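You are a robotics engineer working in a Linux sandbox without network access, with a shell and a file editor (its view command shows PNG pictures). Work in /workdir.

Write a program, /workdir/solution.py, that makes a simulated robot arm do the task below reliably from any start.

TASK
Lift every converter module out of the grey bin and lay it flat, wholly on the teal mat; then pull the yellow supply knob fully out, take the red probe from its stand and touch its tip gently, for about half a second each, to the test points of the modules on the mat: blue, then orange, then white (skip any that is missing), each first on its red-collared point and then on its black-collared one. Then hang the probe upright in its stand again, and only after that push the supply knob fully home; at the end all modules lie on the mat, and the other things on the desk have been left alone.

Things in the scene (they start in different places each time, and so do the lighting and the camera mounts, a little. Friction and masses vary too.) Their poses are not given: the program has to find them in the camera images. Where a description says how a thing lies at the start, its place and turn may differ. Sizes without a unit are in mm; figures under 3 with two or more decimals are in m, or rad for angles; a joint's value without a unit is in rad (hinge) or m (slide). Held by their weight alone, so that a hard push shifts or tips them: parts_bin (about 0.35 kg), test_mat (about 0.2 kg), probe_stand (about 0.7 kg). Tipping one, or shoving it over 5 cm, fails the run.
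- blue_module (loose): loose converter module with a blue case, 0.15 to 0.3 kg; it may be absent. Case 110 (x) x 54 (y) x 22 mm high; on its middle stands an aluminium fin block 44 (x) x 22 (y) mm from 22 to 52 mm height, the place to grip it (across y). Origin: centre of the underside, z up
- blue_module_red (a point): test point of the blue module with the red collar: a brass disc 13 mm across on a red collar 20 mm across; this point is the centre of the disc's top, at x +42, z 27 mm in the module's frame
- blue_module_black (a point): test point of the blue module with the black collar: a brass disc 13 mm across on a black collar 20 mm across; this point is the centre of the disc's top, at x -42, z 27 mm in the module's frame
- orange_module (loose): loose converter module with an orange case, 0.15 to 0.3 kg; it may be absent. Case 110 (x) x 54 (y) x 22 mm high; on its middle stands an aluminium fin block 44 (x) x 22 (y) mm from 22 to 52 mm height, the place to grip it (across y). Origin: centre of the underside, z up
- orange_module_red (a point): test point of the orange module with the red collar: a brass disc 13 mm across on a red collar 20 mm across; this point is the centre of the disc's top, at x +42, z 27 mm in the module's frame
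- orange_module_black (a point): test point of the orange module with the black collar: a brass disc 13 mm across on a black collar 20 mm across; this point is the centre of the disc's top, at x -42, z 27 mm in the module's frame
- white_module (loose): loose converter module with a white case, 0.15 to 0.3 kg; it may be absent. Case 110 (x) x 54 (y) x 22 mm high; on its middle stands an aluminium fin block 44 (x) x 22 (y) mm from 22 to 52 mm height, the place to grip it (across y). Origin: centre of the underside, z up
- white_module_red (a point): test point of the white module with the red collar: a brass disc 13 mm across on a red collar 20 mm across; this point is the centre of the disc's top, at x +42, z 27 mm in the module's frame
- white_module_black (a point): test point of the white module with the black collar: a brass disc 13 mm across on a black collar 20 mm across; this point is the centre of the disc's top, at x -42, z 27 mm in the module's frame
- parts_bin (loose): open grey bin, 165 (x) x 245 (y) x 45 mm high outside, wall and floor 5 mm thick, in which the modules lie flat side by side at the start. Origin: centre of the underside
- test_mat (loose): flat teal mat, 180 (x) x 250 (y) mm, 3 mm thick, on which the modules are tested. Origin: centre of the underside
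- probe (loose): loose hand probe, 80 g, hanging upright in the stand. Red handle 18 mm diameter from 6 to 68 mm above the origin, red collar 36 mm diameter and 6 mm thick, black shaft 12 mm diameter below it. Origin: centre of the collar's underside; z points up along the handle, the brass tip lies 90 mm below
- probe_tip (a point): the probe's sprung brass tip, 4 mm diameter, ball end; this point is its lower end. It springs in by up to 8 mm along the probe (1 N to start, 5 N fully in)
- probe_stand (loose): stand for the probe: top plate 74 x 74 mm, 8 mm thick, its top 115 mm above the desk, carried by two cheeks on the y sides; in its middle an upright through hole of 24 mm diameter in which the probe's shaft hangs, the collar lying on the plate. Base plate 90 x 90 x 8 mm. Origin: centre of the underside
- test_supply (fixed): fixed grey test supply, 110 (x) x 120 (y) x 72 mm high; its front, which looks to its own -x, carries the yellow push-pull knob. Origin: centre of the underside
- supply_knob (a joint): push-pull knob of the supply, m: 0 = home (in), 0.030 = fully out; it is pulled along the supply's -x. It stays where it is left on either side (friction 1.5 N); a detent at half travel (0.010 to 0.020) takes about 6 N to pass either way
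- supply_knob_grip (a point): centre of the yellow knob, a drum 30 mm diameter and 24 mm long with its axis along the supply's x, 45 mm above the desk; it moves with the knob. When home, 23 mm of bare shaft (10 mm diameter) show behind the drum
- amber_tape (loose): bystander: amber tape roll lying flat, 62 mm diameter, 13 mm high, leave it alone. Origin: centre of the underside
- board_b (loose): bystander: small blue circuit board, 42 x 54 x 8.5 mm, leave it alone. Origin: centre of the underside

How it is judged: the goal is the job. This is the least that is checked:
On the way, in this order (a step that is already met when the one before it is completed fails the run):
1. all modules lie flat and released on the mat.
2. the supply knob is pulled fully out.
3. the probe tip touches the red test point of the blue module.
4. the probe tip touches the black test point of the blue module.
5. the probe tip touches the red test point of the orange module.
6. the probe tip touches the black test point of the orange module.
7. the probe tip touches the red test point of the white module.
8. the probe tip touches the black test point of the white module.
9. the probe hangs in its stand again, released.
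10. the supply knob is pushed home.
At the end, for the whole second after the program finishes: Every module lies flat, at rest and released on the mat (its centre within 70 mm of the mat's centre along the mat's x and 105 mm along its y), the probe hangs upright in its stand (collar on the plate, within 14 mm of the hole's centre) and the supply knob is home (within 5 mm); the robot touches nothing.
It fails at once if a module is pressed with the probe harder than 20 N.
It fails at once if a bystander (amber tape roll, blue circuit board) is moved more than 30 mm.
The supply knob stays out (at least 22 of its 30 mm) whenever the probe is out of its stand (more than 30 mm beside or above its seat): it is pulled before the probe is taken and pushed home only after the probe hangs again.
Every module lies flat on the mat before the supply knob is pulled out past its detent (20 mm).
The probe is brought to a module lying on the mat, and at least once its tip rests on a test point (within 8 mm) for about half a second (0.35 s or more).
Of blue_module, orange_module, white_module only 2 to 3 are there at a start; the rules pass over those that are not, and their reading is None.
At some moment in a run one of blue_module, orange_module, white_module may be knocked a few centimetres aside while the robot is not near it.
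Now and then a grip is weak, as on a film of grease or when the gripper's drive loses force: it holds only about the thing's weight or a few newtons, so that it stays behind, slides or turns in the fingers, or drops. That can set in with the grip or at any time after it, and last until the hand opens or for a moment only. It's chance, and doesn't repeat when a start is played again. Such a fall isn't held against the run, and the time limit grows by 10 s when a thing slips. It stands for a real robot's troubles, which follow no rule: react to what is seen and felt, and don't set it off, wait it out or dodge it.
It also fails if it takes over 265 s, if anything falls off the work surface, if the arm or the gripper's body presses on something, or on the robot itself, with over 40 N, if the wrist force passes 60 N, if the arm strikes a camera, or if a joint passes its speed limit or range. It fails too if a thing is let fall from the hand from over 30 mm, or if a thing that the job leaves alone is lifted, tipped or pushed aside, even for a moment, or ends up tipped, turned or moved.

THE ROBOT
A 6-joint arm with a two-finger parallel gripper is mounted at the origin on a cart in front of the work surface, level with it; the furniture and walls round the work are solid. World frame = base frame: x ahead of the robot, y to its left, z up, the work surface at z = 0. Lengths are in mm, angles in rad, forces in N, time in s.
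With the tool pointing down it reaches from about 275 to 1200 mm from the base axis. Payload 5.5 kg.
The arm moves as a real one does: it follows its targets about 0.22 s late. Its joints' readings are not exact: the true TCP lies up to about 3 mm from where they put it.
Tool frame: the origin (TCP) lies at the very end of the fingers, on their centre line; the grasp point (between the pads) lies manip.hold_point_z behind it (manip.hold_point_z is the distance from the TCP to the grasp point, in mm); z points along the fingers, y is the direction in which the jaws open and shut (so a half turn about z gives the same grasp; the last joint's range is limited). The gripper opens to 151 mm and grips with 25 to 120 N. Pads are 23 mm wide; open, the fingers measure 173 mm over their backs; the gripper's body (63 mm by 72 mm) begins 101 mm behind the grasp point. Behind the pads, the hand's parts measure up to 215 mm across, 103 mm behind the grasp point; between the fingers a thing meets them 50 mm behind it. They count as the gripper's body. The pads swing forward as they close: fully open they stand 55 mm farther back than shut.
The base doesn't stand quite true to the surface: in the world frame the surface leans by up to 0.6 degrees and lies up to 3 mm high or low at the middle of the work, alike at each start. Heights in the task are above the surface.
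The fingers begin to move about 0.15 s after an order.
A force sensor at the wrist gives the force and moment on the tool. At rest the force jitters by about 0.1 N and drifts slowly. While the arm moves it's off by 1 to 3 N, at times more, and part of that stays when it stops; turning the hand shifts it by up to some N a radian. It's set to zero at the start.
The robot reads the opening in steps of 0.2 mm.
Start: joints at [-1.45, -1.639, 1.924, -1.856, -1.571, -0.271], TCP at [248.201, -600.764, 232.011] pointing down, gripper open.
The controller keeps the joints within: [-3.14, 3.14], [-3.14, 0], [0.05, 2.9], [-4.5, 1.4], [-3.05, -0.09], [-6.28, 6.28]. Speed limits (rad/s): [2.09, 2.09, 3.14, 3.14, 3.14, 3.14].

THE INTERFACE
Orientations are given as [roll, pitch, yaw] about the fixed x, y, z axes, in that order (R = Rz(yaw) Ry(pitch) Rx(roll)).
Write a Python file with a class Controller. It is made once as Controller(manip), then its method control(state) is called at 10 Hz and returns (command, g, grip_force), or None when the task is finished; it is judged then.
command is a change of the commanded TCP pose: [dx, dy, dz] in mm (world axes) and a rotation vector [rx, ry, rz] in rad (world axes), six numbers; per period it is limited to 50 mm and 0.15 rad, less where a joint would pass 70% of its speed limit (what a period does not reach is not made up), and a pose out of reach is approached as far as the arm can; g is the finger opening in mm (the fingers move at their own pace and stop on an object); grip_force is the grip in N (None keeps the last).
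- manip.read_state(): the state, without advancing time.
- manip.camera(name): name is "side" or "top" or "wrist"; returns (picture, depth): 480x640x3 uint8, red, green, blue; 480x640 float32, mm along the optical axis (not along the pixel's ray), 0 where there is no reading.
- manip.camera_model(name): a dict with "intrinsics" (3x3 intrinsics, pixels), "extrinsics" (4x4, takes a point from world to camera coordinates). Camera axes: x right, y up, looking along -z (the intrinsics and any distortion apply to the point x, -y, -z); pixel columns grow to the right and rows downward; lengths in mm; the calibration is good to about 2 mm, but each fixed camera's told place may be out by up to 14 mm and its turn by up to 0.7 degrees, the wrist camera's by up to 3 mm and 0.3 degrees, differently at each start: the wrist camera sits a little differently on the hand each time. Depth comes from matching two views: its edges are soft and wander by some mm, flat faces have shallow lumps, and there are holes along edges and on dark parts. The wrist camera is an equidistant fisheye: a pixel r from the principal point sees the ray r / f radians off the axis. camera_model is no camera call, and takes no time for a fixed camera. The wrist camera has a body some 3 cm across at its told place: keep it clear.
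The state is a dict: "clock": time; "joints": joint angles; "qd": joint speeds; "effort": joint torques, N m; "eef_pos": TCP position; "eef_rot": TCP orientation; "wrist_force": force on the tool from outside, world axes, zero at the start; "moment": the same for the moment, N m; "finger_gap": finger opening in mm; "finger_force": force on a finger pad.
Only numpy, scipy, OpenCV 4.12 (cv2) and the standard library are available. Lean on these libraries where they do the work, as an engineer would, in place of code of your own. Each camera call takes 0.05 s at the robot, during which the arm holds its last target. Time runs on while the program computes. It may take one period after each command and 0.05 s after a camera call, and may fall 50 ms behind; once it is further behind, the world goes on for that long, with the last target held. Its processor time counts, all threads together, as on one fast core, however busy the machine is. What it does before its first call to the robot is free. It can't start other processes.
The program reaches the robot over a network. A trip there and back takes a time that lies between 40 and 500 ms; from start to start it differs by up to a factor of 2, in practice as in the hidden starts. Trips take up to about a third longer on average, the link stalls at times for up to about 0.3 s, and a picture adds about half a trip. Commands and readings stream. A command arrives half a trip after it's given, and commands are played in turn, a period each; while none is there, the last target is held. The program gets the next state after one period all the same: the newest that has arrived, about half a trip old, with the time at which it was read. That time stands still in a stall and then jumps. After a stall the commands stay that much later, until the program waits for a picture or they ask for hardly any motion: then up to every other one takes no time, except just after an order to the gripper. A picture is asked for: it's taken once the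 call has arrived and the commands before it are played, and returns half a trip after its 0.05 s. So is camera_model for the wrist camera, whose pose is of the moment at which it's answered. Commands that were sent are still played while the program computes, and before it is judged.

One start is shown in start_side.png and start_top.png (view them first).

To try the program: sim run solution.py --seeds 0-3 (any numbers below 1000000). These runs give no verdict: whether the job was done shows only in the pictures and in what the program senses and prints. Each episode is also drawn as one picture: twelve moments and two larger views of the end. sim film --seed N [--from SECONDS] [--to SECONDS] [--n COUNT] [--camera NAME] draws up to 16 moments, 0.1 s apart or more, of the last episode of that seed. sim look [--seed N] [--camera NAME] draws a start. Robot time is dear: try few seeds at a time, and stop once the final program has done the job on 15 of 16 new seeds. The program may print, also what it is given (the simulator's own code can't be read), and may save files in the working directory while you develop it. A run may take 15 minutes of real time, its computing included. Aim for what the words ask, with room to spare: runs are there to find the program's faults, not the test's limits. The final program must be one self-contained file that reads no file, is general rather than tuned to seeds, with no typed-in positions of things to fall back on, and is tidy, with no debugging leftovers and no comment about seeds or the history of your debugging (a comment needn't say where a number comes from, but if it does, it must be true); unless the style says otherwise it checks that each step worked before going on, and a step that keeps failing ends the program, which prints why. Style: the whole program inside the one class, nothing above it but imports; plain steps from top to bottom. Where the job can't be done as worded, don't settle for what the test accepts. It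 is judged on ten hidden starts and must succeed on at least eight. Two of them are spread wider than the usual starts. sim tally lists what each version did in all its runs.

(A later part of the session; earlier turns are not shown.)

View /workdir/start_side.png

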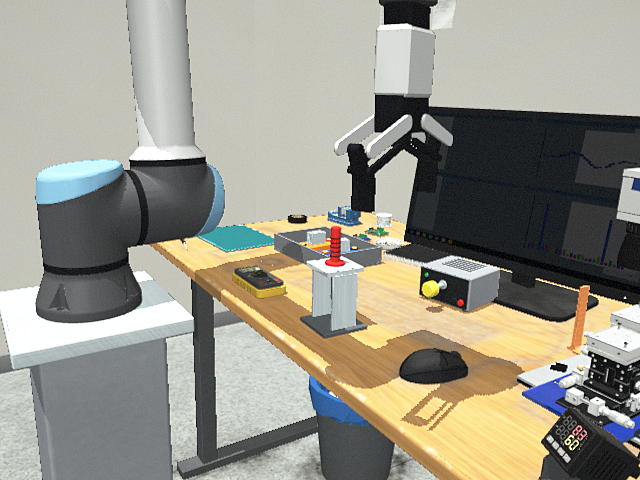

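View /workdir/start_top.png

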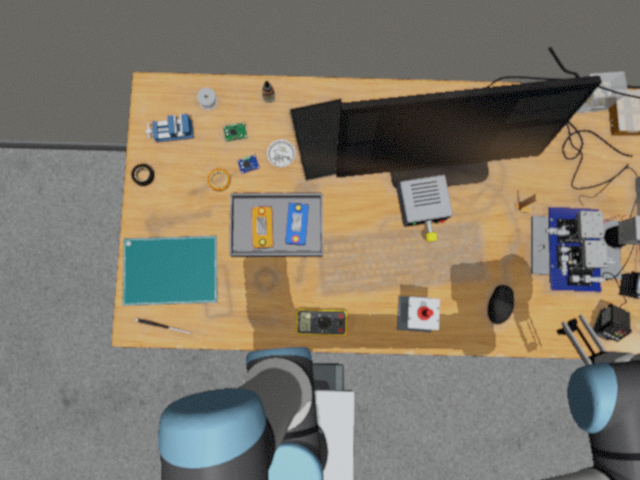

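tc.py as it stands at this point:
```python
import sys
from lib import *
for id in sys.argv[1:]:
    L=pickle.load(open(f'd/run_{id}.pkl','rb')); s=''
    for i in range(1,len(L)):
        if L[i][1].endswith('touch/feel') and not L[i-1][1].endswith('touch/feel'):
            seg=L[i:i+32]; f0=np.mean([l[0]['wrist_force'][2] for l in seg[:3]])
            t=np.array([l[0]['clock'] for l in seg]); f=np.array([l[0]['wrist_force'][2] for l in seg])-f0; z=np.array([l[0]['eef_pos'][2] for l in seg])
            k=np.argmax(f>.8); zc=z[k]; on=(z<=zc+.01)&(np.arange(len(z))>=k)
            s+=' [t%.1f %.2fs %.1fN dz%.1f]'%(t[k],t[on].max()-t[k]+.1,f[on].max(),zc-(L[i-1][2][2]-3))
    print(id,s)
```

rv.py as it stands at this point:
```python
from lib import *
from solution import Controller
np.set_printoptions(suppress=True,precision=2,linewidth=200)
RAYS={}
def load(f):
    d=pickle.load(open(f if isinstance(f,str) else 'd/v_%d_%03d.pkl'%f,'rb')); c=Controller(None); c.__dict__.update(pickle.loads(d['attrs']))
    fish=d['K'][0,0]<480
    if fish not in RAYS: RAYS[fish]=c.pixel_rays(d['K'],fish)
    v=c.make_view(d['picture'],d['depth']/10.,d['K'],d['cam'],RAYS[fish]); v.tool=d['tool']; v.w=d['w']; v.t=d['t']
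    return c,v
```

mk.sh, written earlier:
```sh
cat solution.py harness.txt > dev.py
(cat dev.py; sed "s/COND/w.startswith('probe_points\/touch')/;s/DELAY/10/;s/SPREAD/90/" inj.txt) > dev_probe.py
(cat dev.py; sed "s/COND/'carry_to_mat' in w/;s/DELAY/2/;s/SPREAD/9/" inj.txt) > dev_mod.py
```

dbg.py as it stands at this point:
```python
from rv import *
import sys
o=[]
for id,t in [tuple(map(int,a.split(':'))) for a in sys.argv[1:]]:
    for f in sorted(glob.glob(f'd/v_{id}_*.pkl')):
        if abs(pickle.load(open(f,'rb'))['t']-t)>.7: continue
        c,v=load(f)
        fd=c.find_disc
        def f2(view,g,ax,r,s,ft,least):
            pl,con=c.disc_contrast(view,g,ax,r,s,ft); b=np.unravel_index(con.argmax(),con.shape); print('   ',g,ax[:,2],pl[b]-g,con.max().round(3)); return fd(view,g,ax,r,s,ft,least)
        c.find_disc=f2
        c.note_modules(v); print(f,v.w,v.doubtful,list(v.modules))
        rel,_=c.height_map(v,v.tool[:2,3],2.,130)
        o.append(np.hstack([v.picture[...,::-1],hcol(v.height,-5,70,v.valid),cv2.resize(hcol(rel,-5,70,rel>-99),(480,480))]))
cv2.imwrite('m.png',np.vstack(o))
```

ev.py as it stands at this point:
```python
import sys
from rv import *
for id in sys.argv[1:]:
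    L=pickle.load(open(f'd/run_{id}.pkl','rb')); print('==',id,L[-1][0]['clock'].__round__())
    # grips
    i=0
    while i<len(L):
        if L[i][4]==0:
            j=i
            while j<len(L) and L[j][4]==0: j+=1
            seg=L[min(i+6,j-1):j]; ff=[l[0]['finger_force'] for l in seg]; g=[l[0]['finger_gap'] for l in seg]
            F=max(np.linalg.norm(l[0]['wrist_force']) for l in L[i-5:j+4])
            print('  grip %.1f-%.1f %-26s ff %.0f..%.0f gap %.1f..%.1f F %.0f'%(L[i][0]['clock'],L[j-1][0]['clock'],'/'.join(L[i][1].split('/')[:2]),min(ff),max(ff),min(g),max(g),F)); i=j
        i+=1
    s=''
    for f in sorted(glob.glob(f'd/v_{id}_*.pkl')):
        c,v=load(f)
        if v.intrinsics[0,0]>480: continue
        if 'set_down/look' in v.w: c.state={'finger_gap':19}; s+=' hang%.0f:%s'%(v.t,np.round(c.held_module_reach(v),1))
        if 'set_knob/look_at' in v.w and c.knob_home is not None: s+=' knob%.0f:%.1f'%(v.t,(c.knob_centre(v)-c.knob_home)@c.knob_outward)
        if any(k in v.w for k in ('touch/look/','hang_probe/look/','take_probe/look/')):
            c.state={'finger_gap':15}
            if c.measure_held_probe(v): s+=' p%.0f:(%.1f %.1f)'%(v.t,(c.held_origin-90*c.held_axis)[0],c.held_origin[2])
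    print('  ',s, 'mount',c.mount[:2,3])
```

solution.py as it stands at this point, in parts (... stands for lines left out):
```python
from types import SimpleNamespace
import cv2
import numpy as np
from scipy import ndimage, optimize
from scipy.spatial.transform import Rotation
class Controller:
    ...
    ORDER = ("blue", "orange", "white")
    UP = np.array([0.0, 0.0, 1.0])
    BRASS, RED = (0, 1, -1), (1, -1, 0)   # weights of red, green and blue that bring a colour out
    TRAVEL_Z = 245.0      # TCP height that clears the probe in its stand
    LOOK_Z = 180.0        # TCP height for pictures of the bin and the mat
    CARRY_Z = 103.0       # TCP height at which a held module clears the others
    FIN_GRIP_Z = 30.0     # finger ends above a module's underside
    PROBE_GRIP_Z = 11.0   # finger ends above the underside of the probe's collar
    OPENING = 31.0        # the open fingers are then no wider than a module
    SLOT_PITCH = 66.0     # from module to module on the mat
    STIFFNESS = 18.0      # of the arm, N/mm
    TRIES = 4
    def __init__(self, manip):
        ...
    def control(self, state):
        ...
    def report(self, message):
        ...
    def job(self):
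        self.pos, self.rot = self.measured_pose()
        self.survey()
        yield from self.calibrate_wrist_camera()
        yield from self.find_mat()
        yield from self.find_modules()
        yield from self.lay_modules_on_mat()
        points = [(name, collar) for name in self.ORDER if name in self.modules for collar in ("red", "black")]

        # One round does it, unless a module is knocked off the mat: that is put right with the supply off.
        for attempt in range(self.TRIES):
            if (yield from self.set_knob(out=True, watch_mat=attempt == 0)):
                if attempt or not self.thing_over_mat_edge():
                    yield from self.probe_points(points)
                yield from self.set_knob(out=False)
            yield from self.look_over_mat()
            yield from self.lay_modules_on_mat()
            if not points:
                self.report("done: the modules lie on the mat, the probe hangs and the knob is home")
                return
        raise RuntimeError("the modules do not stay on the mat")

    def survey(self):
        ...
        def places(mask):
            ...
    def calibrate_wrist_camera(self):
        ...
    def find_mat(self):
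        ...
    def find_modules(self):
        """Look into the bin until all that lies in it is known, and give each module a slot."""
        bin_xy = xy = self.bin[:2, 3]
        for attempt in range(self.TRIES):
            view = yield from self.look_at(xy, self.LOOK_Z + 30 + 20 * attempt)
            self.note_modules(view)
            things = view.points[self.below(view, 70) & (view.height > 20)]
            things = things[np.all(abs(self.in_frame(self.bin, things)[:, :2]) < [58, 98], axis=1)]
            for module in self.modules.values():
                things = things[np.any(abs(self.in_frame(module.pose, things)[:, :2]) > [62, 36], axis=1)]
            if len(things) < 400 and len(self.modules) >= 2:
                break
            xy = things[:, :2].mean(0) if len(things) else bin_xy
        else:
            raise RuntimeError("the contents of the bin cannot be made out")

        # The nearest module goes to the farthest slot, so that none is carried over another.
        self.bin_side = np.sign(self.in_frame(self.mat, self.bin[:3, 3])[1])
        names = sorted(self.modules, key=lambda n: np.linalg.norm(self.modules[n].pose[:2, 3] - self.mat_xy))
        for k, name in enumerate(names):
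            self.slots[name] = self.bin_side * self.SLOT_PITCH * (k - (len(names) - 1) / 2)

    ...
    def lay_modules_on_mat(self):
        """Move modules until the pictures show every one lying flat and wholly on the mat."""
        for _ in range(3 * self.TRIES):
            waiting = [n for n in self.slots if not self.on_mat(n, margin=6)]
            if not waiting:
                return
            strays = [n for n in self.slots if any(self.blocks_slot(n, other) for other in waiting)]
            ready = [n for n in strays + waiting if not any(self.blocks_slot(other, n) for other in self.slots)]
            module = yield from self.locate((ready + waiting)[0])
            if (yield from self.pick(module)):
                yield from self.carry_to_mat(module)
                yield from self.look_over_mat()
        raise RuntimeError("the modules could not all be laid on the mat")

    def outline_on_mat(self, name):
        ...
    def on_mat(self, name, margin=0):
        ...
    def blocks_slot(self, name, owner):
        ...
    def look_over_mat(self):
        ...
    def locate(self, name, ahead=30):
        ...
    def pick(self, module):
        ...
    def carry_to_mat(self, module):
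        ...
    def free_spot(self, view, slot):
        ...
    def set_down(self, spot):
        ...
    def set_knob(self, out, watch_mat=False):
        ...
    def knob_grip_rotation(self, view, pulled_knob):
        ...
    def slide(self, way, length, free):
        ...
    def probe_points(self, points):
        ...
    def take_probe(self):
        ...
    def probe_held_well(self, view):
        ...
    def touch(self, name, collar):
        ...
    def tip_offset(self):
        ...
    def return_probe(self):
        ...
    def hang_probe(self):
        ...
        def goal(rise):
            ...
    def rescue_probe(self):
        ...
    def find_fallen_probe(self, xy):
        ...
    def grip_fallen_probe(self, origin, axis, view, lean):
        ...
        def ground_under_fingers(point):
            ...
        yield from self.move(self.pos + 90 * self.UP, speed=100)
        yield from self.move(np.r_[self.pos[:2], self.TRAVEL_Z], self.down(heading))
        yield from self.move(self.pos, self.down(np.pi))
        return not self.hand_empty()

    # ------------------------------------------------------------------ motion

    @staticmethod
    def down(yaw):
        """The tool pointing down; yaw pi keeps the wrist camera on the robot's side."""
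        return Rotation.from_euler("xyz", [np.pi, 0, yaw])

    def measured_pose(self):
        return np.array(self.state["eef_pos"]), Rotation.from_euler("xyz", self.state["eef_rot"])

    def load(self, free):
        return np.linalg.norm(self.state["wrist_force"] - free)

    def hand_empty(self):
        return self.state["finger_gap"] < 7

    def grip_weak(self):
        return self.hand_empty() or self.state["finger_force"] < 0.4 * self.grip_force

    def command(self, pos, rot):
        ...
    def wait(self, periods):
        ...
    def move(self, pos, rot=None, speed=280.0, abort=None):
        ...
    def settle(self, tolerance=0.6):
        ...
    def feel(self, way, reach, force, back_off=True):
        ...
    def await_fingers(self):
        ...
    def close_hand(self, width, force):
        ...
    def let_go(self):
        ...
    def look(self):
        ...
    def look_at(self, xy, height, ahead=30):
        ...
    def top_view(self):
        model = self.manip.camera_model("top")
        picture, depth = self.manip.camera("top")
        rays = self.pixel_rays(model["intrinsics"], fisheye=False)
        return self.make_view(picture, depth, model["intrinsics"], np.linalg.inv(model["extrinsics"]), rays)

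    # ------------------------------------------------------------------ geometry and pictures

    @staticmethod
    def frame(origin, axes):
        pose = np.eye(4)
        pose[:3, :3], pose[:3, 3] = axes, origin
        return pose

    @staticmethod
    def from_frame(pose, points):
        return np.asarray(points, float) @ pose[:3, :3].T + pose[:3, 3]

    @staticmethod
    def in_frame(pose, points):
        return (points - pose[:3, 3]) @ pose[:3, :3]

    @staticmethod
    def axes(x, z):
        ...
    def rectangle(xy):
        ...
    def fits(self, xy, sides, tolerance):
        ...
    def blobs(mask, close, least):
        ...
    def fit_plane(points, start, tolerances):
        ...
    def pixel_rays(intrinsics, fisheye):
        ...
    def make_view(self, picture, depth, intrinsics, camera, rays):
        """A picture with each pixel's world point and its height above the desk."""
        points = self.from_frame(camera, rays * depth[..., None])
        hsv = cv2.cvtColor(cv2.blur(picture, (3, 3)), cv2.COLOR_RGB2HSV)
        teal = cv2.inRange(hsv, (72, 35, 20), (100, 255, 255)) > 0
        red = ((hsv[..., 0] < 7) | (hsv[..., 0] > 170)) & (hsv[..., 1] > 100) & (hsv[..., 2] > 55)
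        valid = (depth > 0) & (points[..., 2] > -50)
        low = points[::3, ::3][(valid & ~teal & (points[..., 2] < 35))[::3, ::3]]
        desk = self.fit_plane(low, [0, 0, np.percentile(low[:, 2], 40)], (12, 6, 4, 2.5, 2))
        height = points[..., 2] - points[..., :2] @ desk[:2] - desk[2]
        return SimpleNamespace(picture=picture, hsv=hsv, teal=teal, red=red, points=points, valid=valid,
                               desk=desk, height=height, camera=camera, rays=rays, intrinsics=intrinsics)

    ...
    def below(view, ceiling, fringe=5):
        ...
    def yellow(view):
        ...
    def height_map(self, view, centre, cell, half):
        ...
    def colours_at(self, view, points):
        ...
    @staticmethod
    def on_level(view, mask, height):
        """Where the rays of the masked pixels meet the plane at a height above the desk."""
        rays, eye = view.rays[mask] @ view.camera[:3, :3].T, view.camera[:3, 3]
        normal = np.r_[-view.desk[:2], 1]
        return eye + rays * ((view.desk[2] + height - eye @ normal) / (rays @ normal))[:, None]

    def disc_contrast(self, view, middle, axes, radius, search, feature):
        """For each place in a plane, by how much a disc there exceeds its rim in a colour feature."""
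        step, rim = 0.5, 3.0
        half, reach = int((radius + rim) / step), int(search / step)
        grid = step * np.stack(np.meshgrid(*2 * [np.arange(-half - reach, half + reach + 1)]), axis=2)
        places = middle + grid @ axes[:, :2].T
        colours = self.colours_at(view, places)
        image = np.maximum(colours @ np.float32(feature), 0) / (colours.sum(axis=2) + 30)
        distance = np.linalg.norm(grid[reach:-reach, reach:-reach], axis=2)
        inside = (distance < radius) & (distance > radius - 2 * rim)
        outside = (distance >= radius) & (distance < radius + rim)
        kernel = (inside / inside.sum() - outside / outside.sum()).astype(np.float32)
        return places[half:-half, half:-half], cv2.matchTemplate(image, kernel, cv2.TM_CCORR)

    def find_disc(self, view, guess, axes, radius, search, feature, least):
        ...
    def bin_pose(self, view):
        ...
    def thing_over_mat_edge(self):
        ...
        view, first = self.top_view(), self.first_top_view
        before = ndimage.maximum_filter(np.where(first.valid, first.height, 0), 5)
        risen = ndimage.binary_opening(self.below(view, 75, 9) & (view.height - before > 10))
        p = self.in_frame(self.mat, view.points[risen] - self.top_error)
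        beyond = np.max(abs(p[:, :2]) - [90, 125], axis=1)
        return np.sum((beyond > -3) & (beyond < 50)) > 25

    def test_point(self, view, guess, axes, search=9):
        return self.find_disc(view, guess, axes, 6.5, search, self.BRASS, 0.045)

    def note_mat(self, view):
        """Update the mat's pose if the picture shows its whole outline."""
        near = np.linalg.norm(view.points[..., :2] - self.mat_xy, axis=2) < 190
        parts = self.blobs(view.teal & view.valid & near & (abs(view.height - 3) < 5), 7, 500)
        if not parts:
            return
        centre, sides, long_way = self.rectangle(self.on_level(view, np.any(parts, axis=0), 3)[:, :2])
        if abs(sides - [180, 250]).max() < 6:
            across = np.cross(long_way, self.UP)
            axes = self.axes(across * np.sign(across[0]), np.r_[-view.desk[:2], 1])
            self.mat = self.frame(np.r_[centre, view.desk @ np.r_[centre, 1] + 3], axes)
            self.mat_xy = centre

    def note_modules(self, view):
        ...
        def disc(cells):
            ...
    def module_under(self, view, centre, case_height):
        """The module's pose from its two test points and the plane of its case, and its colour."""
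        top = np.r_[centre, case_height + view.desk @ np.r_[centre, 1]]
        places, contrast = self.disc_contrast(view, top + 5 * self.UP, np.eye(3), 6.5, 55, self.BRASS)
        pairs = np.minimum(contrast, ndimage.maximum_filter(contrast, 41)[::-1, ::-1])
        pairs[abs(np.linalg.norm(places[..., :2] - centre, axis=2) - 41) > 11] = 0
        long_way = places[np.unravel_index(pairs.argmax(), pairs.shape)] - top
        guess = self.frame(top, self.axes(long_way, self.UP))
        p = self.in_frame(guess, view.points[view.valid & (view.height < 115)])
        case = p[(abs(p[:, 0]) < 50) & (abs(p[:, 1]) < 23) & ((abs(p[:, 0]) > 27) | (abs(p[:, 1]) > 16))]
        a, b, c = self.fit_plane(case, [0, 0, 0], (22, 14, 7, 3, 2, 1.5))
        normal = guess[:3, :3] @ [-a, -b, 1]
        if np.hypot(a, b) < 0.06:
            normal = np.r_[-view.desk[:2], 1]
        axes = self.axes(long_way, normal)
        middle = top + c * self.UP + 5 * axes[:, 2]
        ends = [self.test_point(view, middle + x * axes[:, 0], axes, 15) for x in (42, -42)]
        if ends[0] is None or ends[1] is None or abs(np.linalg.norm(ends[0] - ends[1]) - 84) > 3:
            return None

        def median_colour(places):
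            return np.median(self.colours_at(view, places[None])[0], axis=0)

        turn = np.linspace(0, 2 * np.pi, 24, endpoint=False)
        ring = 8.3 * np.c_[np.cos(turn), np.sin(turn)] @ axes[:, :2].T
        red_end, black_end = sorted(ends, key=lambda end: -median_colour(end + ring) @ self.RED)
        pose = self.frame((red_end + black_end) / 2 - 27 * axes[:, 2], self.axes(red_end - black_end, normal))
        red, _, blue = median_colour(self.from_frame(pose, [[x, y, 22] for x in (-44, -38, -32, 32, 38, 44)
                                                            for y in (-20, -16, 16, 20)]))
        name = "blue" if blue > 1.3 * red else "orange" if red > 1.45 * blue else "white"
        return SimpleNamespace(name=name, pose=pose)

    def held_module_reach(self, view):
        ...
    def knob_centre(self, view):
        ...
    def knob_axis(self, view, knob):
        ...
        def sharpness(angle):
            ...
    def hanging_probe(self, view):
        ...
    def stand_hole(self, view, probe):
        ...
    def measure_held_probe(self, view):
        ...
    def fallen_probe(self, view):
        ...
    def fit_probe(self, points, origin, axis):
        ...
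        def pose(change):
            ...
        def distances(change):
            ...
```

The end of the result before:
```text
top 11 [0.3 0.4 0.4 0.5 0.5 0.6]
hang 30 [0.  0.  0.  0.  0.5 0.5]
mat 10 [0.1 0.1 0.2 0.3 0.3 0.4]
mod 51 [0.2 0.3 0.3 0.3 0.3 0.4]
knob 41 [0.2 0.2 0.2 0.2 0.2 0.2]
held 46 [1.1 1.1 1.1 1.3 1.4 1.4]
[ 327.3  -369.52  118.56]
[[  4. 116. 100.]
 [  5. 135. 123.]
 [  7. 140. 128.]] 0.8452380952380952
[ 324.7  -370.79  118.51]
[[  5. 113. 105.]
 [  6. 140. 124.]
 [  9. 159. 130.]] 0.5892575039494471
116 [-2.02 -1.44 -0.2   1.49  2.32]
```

```bash
cd /workdir; sed -i 's/(hsv\[..., 0\] < 7)/(hsv[..., 0] < 9)/' solution.py; python3 haze.py; sh mk.sh; sim run dev.py --seeds 2000 | tee out.txt; sim run dev_probe.py --seeds 55 | tee -a out.txt;  python3 ev.py $(grep -o 'id [0-9]*' out.txt | cut -c4-) | grep -v grip; python3 tc.py $(grep -o 'id [0-9]*' out.txt | cut -c4-)
```

```text
top 11 [0.3 0.4 0.4 0.5 0.5 0.6]
hang 30 [0.  0.  0.  0.  0.5 0.5]
mat 10 [0.1 0.1 0.2 0.3 0.3 0.4]
mod 51 [0.2 0.3 0.3 0.3 0.3 0.4]
knob 41 [0.2 0.2 0.2 0.2 0.2 0.2]
held 46 [1.1 1.1 1.2 1.3 1.4 1.5]
seed 2000: ran (19.15 s, 0.4 s of it while the program computed)
  peaks (forces smoothed over 0.04 s; joint_speed as a share of its limit): {'wrist_N': 1.06, 'joint_speed': 0.37}
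  printed:
    id 54262
     17.8 s  stopped: the contents of the bin cannot be made out
seed 2000 drawn, picture: /workdir/pics/film_75_2000.png
1 run
seed 55: ran (188.78 s, 0.17 s of it while the program computed)
  peaks (forces smoothed over 0.04 s; joint_speed as a share of its limit): {'wrist_N': 16.35, 'joint_speed': 0.44}
  printed:
    id 74466
    inject 72.1083 probe_points/touch/locate/look_at/look/wait
     72.3 s  the white module has moved by 46 mm
     74.3 s  picking up the probe
     95.8 s  picking up the probe
    129.2 s  taking a fresh grip on the probe
    187.4 s  done: the modules lie on the mat, the probe hangs and the knob is home
seed 55 drawn, picture: /workdir/pics/film_76_55.png
1 run
== 54262 18
    mount [89.64 13.44]
== 74466 187
    hang23:29.3 hang24:29.3 hang40:29.4 hang41:29.4 knob60:29.2 p67:(0.6 9.2) p115:(78.9 18.1) p119:(79.1 18.0) p120:(78.8 18.0) p121:(79.0 18.0) p123:(78.8 17.9) p124:(78.9 18.0) p135:(1.9 9.2) p140:(0.9 9.1) p144:(-0.0 9.1) p150:(0.7 9.2) p154:(0.4 9.2) p158:(0.7 9.3) p164:(1.0 9.1) p165:(1.1 9.1) p166:(0.9 9.1) p167:(-0.1 9.1) p168:(-0.1 9.2) knob173:29.9 knob183:-0.2 mount [89.63 13.92]
54262 
74466  [t142.4 0.70s 1.9N dz1.3] [t146.5 0.69s 1.7N dz1.6] [t152.1 0.80s 1.8N dz0.9] [t156.6 0.61s 1.7N dz1.0]
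```

```bash
cd /workdir; sed -i 's/c.note_modules(v); print(f,v.w,v.doubtful,list(v.modules))/c.state={"clock":0}; print(f,v.w,list(c.note_modules(v)))/' dbg.py; python3 dbg.py 54262:13 54262:14 54262:15
```

View /workdir/m.png

```text
    [ 515.69 -192.3    34.35] [ 0.01 -0.01  1.  ] [-1.01  0.49  0.01] 0.105
    [ 431.7  -193.41   34.95] [ 0.01 -0.01  1.  ] [-1.04  2.99  0.03] 0.097
    [511.17 -40.53  35.47] [ 0.01 -0.01  1.  ] [-0.91  1.56  0.02] 0.101
    [427.33 -35.36  36.1 ] [ 0.01 -0.01  1.  ] [-0.75 -3.96 -0.02] 0.068
    [ 445.36 -119.52   35.43] [ 0.01 -0.01  1.  ] [-0.67  2.46  0.02] 0.084
    [ 529.16 -113.73   34.87] [ 0.01 -0.01  1.  ] [-0.43 -1.03 -0.  ] 0.038
    [ 761.97 -357.3    41.77] [0.7  0.39 0.6 ] [ 0.54 -6.52  3.66] 0.005
    [ 721.08 -283.93   40.88] [0.7  0.39 0.6 ] [-1.72  2.48  0.37] 0.001
d/v_54262_005.pkl find_modules/look_at/look/settle/wait ['blue', 'orange']
    [ 515.44 -192.86   34.69] [ 0.01 -0.01  1.  ] [-0.5   0.5   0.01] 0.106
    [ 431.44 -192.92   35.28] [ 0.01 -0.01  1.  ] [-0.5   3.    0.02] 0.094
    [510.53 -39.4   35.58] [ 0.01 -0.01  1.  ] [0.04 1.   0.01] 0.1
    [426.58 -36.4   36.19] [ 0.01 -0.01  1.  ] [-0.09 -2.5  -0.02] 0.086
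    [ 446.89 -119.19   35.69] [ 0.01 -0.01  1.  ] [-1.66  2.4   0.03] 0.088
    [ 530.7  -113.66   35.14] [ 0.01 -0.01  1.  ] [-1.46 -0.6   0.01] 0.036
    [ 760.59 -381.71   52.16] [0.44 0.04 0.9 ] [ 0.45 -6.25  0.08] 0.006
    [ 719.36 -310.48   68.98] [0.44 0.04 0.9 ] [-6.47  0.22  3.17] 0.003
d/v_54262_006.pkl find_modules/look_at/look/settle/wait ['blue', 'orange']
```

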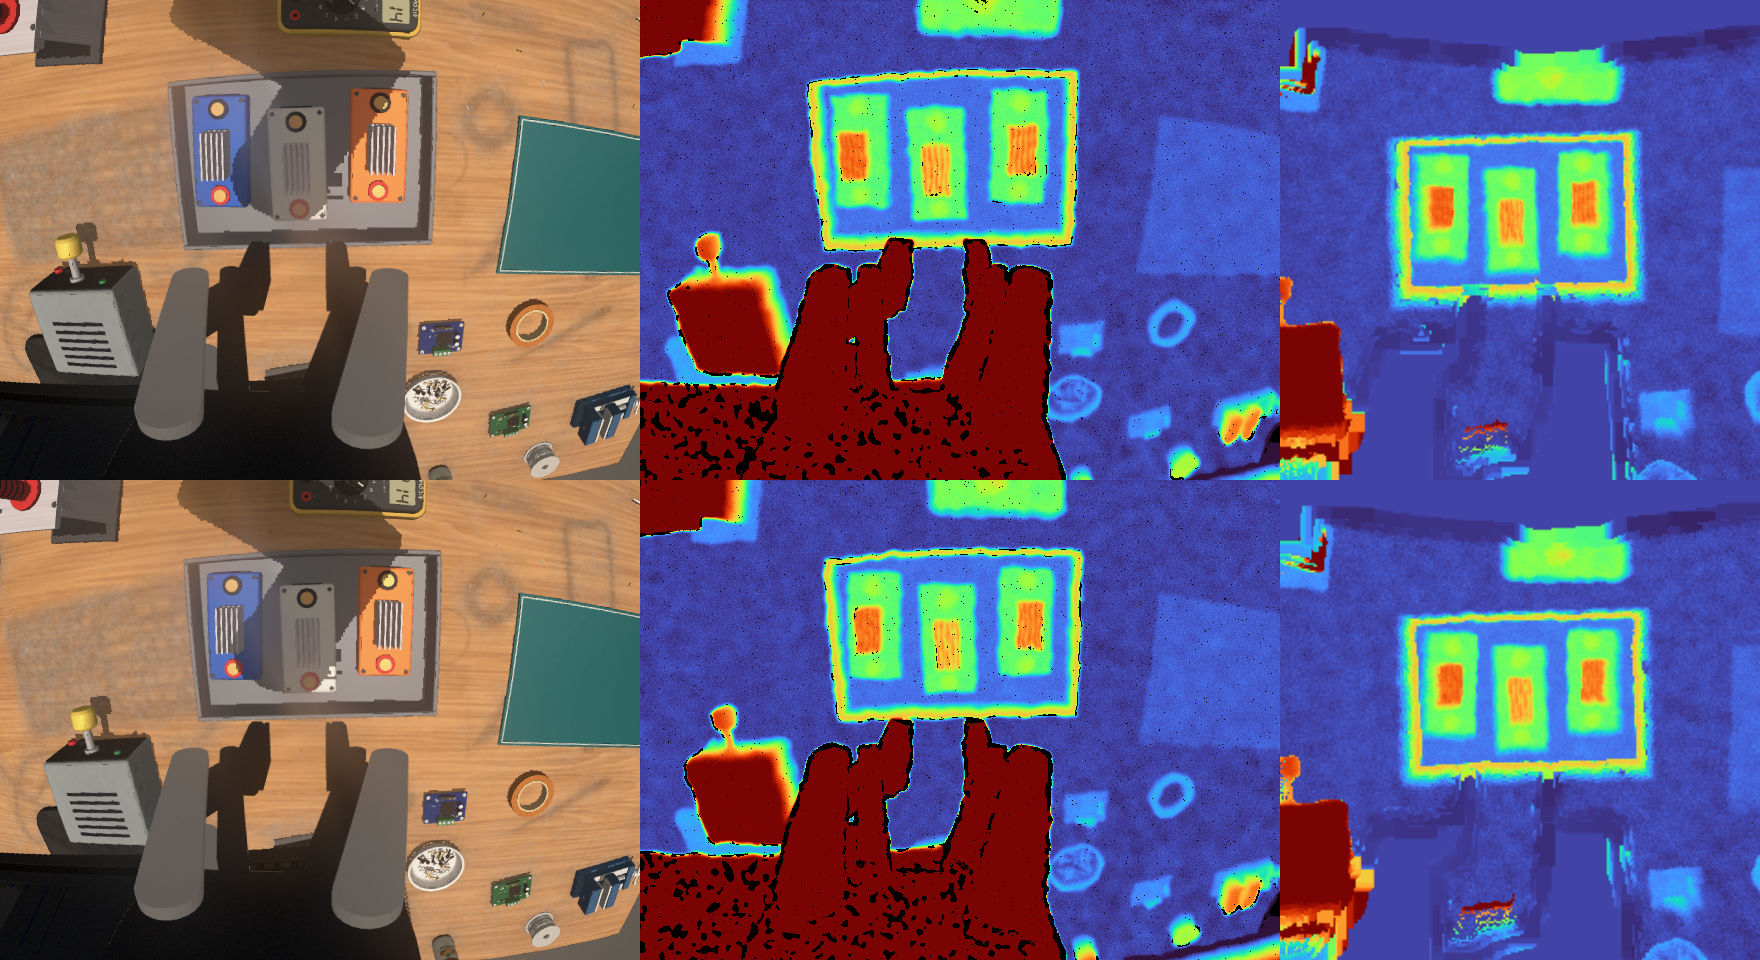

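```bash
cd /workdir; python3 - <<'E'
exec(open('ed.py').read())
cut("    def test_point(","    def note_mat",'''    def test_point(self, view, guess, axes, search=9):
        """The centre of a brass disc that stands out from its collar all round, however faintly."""
        centre = self.find_disc(view, guess, axes, 6.5, search, self.BRASS, 0.015)
        if centre is None:
            return None
        disc, collar = (self.colours_at(view, self.ring(centre, axes, r)[None])[0] for r in (4.5, 8.3))
        contrast = self.strength(disc, self.BRASS) - self.strength(collar, self.BRASS)
        return centre if np.percentile(contrast, 25) > 0.4 * np.percentile(contrast, 75) else None

''')
rep("np.maximum(colours @ np.float32(feature), 0) / (colours.sum(axis=2) + 30)\n","self.strength(colours, feature)\n")
rep('''        colours = self.colours_at(view, places)
        image = self.strength(colours, feature)''','''        image = self.strength(self.colours_at(view, places), feature)''')
rep('''    def disc_contrast(''','''    @staticmethod
    def strength(colours, feature):
        """How strongly colours show a feature, whether in light or in shade."""
        return np.maximum(colours @ np.float32(feature), 0) / (colours.sum(axis=-1) + 30)

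    @staticmethod
    def ring(centre, axes, radius):
        turn = np.linspace(0, 2 * np.pi, 24, endpoint=False)
        return centre + radius * np.c_[np.cos(turn), np.sin(turn)] @ axes[:, :2].T

    def disc_contrast(''')
cut("        turn = np.linspace(0, 2 * np.pi, 24, endpoint=False)\n        ring =","        pose = self.frame((red_end",'''        red_end, black_end = sorted(ends, key=lambda end: -median_colour(self.ring(end, axes, 8.3)) @ self.RED)
''')
rep('''            view = yield from self.look_at(xy, self.LOOK_Z + 30 + 20 * attempt)
''','''            view = yield from self.look_at(xy + [0, aside], self.LOOK_Z + 30)
''')
rep('''        for attempt in range(self.TRIES):
            view = yield from self.look_at(xy + [0, aside]''','''        for aside in (0, 0, 70, -70):
            view = yield from self.look_at(xy + [0, aside]''')
save()
E
cat > q.py <<'E'
from rv import *
import v2
rows=[];diff=0;n=0
for f in sorted(glob.glob('d/v_*.pkl')+glob.glob('old/v_*.pkl')):
    w=pickle.load(open(f,'rb'))['w']
    c,v=load(f); c.state={'clock':0}; c.report=lambda m:None
    if v.intrinsics[0,0]>480: continue
    def tp(view,g,ax,search=9):
        pl,con=c.disc_contrast(view,g,ax,6.5,search,c.BRASS); ce=pl[np.unravel_index(con.argmax(),con.shape)]
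        a,b=(c.colours_at(view,c.ring(ce,ax,r)[None])[0] for r in (4.5,8.3)); k=c.strength(a,c.BRASS)-c.strength(b,c.BRASS)
        rows.append((con.max(),np.percentile(k,25)/max(np.percentile(k,75),1e-3),f,'hover' if search==9 else 'mod')); return Controller.test_point(c,view,g,ax,search)
    c.test_point=tp
    if any(k in w for k in('look_over_mat','find_modules','locate')):
        s=c.note_modules(v); o=v2.Controller(None); o.state={'clock':0}; o.report=c.report; s0=o.note_modules(v); n+=len(s)
        if s.keys()!=s0.keys(): print(f,list(s),list(s0))
    elif 'pick/look/' in w or 'touch/look/' in w:
        pts=[(c.from_frame(m.pose,[e,0,27]),m.pose[:3,:3]) for m in c.modules.values() for e in(42,-42)]
        tgt=v.tool[:3,3]+(v.tool[:3,0]*42 if 'pick' in w else [-12,0,0]); p,ax=min(pts,key=lambda q:np.linalg.norm(q[0][:2]-tgt[:2])); c.test_point(v,p,ax)
print(n)
for kind in ('hover','mod'):
    r=np.array([x[:2] for x in rows if x[3]==kind]); print(kind,len(r))
    print(np.histogram2d(r[:,0],r[:,1],[[0,.015,.03,.045,.07,1],[-99,0,.2,.3,.4,.5,.6,1.1]])[0].astype(int))
E
python3 q.py
```

```text
d/v_54262_005.pkl ['blue', 'orange', 'white'] ['blue', 'orange']
d/v_54262_006.pkl ['blue', 'orange', 'white'] ['blue', 'orange']
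d/v_54262_007.pkl ['blue', 'orange', 'white'] ['blue', 'orange']
d/v_54262_008.pkl ['blue', 'orange', 'white'] ['blue', 'orange']
d/v_82388_011.pkl ['blue'] ['white', 'blue']
378
hover 125
[[  0   0   0   0   0   0   0]
 [  0   0   0   0   0   0   0]
 [  0   0   0   0   0   0   0]
 [  0   0   0   0   0   0   0]
 [  0   0   0   0   0   0 125]]
mod 886
[[ 25  38   1   2   2   0   0]
 [  7  16   0   0   0   0   0]
 [ 10   7   0   0   2   0   4]
 [  0   9   0   0   0   0   2]
 [  1   5   0   0   0   0 755]]
```

```bash
cd /workdir; sed -i 's/> 0.4 \* np.percentile(contrast, 75)/> 0.5 * np.percentile(contrast, 75)/' solution.py; python3 -m pyflakes solution.py 2>&1 | head -3; awk 'length>120' solution.py; sh mk.sh; sim run dev.py --seeds 2000 | tee out.txt;  python3 ev.py 54262 | grep -v grip; python3 tc.py 54262; sed -n '/def note_mat/,$p' solution.py
```

```text
seed 2000: ran (177.44 s, 0.24 s of it while the program computed)
  peaks (forces smoothed over 0.04 s; joint_speed as a share of its limit): {'wrist_N': 19.9, 'joint_speed': 0.37}
  printed:
    id 54262
     19.6 s  the grip on the orange module has failed
     54.4 s  the orange module has moved by 43 mm
    176.1 s  done: the modules lie on the mat, the probe hangs and the knob is home
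seed 2000 drawn, picture: /workdir/pics/film_77_2000.png
1 run
== 54262 176
    hang31:30.8 hang32:30.7 hang48:30.5 hang50:30.6 hang64:30.6 hang65:30.6 hang81:30.4 hang83:30.4 knob102:29.6 p110:(-0.3 10.7) p116:(-0.1 10.7) p120:(0.1 10.8) p126:(0.1 10.7) p131:(0.2 10.7) p137:(0.2 10.7) p142:(-1.0 10.3) p146:(-0.8 10.6) p151:(-0.8 10.7) p152:(0.5 10.7) p153:(1.0 10.7) p155:(-0.8 10.5) p156:(-0.8 10.6) knob161:29.8 knob172:-0.3 mount [89.72 13.48]
54262  [t118.5 0.70s 2.1N dz0.1] [t122.8 0.73s 1.7N dz0.4] [t128.7 0.85s 2.2N dz0.1] [t133.3 0.80s 2.0N dz0.1] [t139.4 0.90s 1.9N dz0.1] [t144.1 0.80s 2.1N dz0.4]
    def note_mat(self, view):
        """Update the mat's pose if the picture shows its whole outline."""
        near = np.linalg.norm(view.points[..., :2] - self.mat_xy, axis=2) < 190
        parts = self.blobs(view.teal & view.valid & near & (abs(view.height - 3) < 5), 7, 500)
        if not parts:
            return
        centre, sides, long_way = self.rectangle(self.on_level(view, np.any(parts, axis=0), 3)[:, :2])
        if abs(sides - [180, 250]).max() < 6:
            across = np.cross(long_way, self.UP)
            axes = self.axes(across * np.sign(across[0]), np.r_[-view.desk[:2], 1])
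            self.mat = self.frame(np.r_[centre, view.desk @ np.r_[centre, 1] + 3], axes)
            self.mat_xy = centre

    def note_modules(self, view):
        """Find fin blocks as narrow bumps in a height map, and the module under each; give those seen."""
        cell = 2.0
        relief, corner = self.height_map(view, view.tool[:2, 3], cell, 130)

        def disc(cells):
            return cv2.getStructuringElement(cv2.MORPH_ELLIPSE, (cells, cells))

        relief = cv2.morphologyEx(relief, cv2.MORPH_CLOSE, disc(5))
        ground = cv2.morphologyEx(relief, cv2.MORPH_OPEN, disc(19))
        bumps = ((relief - ground > 14) & (relief > 36)).astype(np.uint8)
        seen = {}
        for blob in self.blobs(cv2.morphologyEx(bumps, cv2.MORPH_OPEN, disc(7)) > 0, 1, 80):
            fin = corner + cell * np.argwhere(blob)
            case_height = np.median(ground[blob])
            if case_height < 15 or not self.fits(fin, (22, 44), 20):
                continue
            module = self.module_under(view, fin.mean(0), case_height)
            if module is not None:
                seen[module.name] = module
        for name in seen.keys() & self.modules.keys():
            shift = np.linalg.norm(seen[name].pose[:2, 3] - self.modules[name].pose[:2, 3])
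            if shift > 15:
                self.report(f"the {name} module has moved by {shift:.0f} mm")
        self.modules.update(seen)
        return seen

    def module_under(self, view, centre, case_height):
        """The module's pose from its two test points and the plane of its case, and its colour."""
        top = np.r_[centre, case_height + view.desk @ np.r_[centre, 1]]
        places, contrast = self.disc_contrast(view, top + 5 * self.UP, np.eye(3), 6.5, 55, self.BRASS)
        pairs = np.minimum(contrast, ndimage.maximum_filter(contrast, 41)[::-1, ::-1])
        pairs[abs(np.linalg.norm(places[..., :2] - centre, axis=2) - 41) > 11] = 0
        long_way = places[np.unravel_index(pairs.argmax(), pairs.shape)] - top
        guess = self.frame(top, self.axes(long_way, self.UP))
        p = self.in_frame(guess, view.points[view.valid & (view.height < 115)])
        case = p[(abs(p[:, 0]) < 50) & (abs(p[:, 1]) < 23) & ((abs(p[:, 0]) > 27) | (abs(p[:, 1]) > 16))]
        a, b, c = self.fit_plane(case, [0, 0, 0], (22, 14, 7, 3, 2, 1.5))
        normal = guess[:3, :3] @ [-a, -b, 1]
        if np.hypot(a, b) < 0.06:
            normal = np.r_[-view.desk[:2], 1]
        axes = self.axes(long_way, normal)
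        middle = top + c * self.UP + 5 * axes[:, 2]
        ends = [self.test_point(view, middle + x * axes[:, 0], axes, 15) for x in (42, -42)]
        if ends[0] is None or ends[1] is None or abs(np.linalg.norm(ends[0] - ends[1]) - 84) > 3:
            return None

        def median_colour(places):
            return np.median(self.colours_at(view, places[None])[0], axis=0)

        red_end, black_end = sorted(ends, key=lambda end: -median_colour(self.ring(end, axes, 8.3)) @ self.RED)
        pose = self.frame((red_end + black_end) / 2 - 27 * axes[:, 2], self.axes(red_end - black_end, normal))
        red, _, blue = median_colour(self.from_frame(pose, [[x, y, 22] for x in (-44, -38, -32, 32, 38, 44)
                                                            for y in (-20, -16, 16, 20)]))
        name = "blue" if blue > 1.3 * red else "orange" if red > 1.45 * blue else "white"
        return SimpleNamespace(name=name, pose=pose)

    def held_module_reach(self, view):
        """How far the held module's lowest edge lies below the TCP, from the top of its case."""
        p = self.in_frame(view.tool, view.points[view.valid])
        case = p[np.all(abs(np.c_[p[:, 0], abs(p[:, 1]), p[:, 2]] - [38, 17, 6]) < [12, 6, 36], axis=1)]
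        if len(case) < 200:
            return 70.0
        slope, _, level = self.fit_plane(case, [0, 0, np.median(case[:, 2])], (12, 5, 2))
        if abs(slope) < 0.1:
            return np.median(case[:, 2]) + 22
        pitch = np.arctan(abs(slope))
        return level + 22 * np.cos(pitch) + 55 * np.sin(pitch)

    def knob_centre(self, view):
        near = view.valid & (np.linalg.norm(view.points[..., :2] - self.knob_xy, axis=2) < 80)
        yellow = self.yellow(view)
        drums = self.blobs(near & (abs(view.height - 47) < 19) & yellow, 3, 150)
        if not drums:
            raise RuntimeError("the knob is not where the top camera saw it")
        outline = ndimage.binary_dilation(drums[0], iterations=3, mask=yellow)
        return self.on_level(view, outline, 45).mean(0)

    def knob_axis(self, view, knob):
        """The way out for the knob, seen at home: square to the edge of the supply's light lid."""
        near = view.valid & (np.linalg.norm(view.points - knob, axis=2) < 110)
        lids = self.blobs(near & (abs(view.height - 72) < 3), 5, 1000)
        if not lids:
            raise RuntimeError("there is no supply behind the knob")
        x, y, _ = knob - view.points[lids[0]].mean(0)
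        patch = np.stack(np.mgrid[-55:-28:0.5, -46:47:1.0, 27:28], axis=3)[:, :, 0]

        def sharpness(angle):
            places = knob + patch @ Rotation.from_euler("z", angle).as_matrix().T
            return np.sum(np.diff(self.colours_at(view, places).mean(axis=(1, 2))) ** 2)

        angle = max(np.arctan2(y, x) + np.arange(-0.4, 0.4, 0.005), key=sharpness)
        return np.array([np.cos(angle), np.sin(angle), 0.0])

    def hanging_probe(self, view):
        """The origin of the probe if it hangs upright in the stand, else None."""
        near = view.valid & (np.linalg.norm(view.points[..., :2] - self.stand_xy, axis=2) < 70)
        cap = view.points[near & (abs(view.height - 183) < 5)]
        if len(cap) < 60:
            return None
        xy = np.median(cap[:, :2], axis=0)
        guess = np.r_[xy, view.desk @ np.r_[xy, 1] + 121]
        collar = self.find_disc(view, guess, np.eye(3), 18, 8, self.RED, 0.04)
        return None if collar is None else collar - 6 * self.UP

    def stand_hole(self, view, probe):
        """The middle of the stand's top plate; the place of the probe if the plate is not all seen."""
        near = np.linalg.norm(view.points[..., :2] - probe[:2], axis=2) < 65
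        for plate in self.blobs(view.valid & near & (abs(view.height - 115) < 3), 3, 1000):
            centre, sides, _ = self.rectangle(view.points[plate][:, :2])
            if abs(sides - 74).max() < 5:
                return np.r_[centre, probe[2]]
        return probe

    def measure_held_probe(self, view):
        """Update where the probe sits between the jaws; say whether it is there."""
        p = self.in_frame(view.tool, view.points[ndimage.binary_erosion(view.red) & view.valid])
        p = p[np.all(abs(p) < [75, 22, 80], axis=1)]
        if self.hand_empty() or len(p) < 100:
            return False
        starts = [self.held_origin - slip * self.held_axis for slip in (0, 25)]
        origin, axis, _ = min((self.fit_probe(p, start, self.held_axis) for start in starts), key=lambda f: f[2])
        if abs(axis[0]) < 0.3:
            # The outlines of the collar and of the handle's end are sharper than the depth.
            across = view.tool[:3, :3] @ self.axes([1, 0, 0], axis)
            ends = [self.find_disc(view, self.from_frame(view.tool, origin + s * axis), across, r, 3, self.RED, 0.04)
                    for s, r in ((3, 18), (67, 9))]
            if ends[0] is not None and ends[1] is not None:
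                collar, end = self.in_frame(view.tool, np.array(ends))
                axis = (end - collar) / 64
                origin = collar - 3 * axis
        self.held_origin = origin * [1, 0, 1]
        self.held_axis = axis * [1, 0, 1] / np.hypot(axis[0], axis[2])
        return True

    def fallen_probe(self, view):
        """Origin and axis of the probe where it lies, or None."""
        fits = []
        for blob in self.blobs(ndimage.binary_erosion(view.red) & view.valid, 7, 200):
            p = view.points[blob]
            length_way = np.linalg.svd(p - p.mean(0), full_matrices=False)[2][0]
            if np.ptp(np.percentile(p @ length_way, [2, 98])) > 45:
                fits += [self.fit_probe(p, p.mean(0) - 28 * way - 7 * self.UP, way)
                         for way in (length_way, -length_way)]
        fits = sorted((f for f in fits if f[2] < 1.8), key=lambda f: f[2])
        return fits[0][:2] if fits else None

    def fit_probe(self, points, origin, axis):
        """Origin, axis and misfit of the handle and collar that best match some surface points."""
        points = points[::1 + len(points) // 600]
        across = self.axes(np.eye(3)[abs(axis).argmin()], axis)[:, :2]

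        def pose(change):
            turned = axis + across @ change[3:] / 50
            return origin + change[:3], turned / np.linalg.norm(turned)

        def distances(change):
            at, direction = pose(change)
            along = (points - at) @ direction
            radial = np.linalg.norm(np.cross(points - at, direction), axis=1)
            parts = []
            for radius, middle, half in ((9, 37, 31), (18, 3, 3)):
                beyond = np.array([radial - radius, abs(along - middle) - half])
                parts.append(np.linalg.norm(np.maximum(beyond, 0), axis=0) + np.minimum(beyond.max(axis=0), 0))
            return np.minimum(*parts)

        fit = optimize.least_squares(distances, np.zeros(5), loss="soft_l1", f_scale=0.7, max_nfev=40)
        return *pose(fit.x), abs(fit.fun).mean()
```

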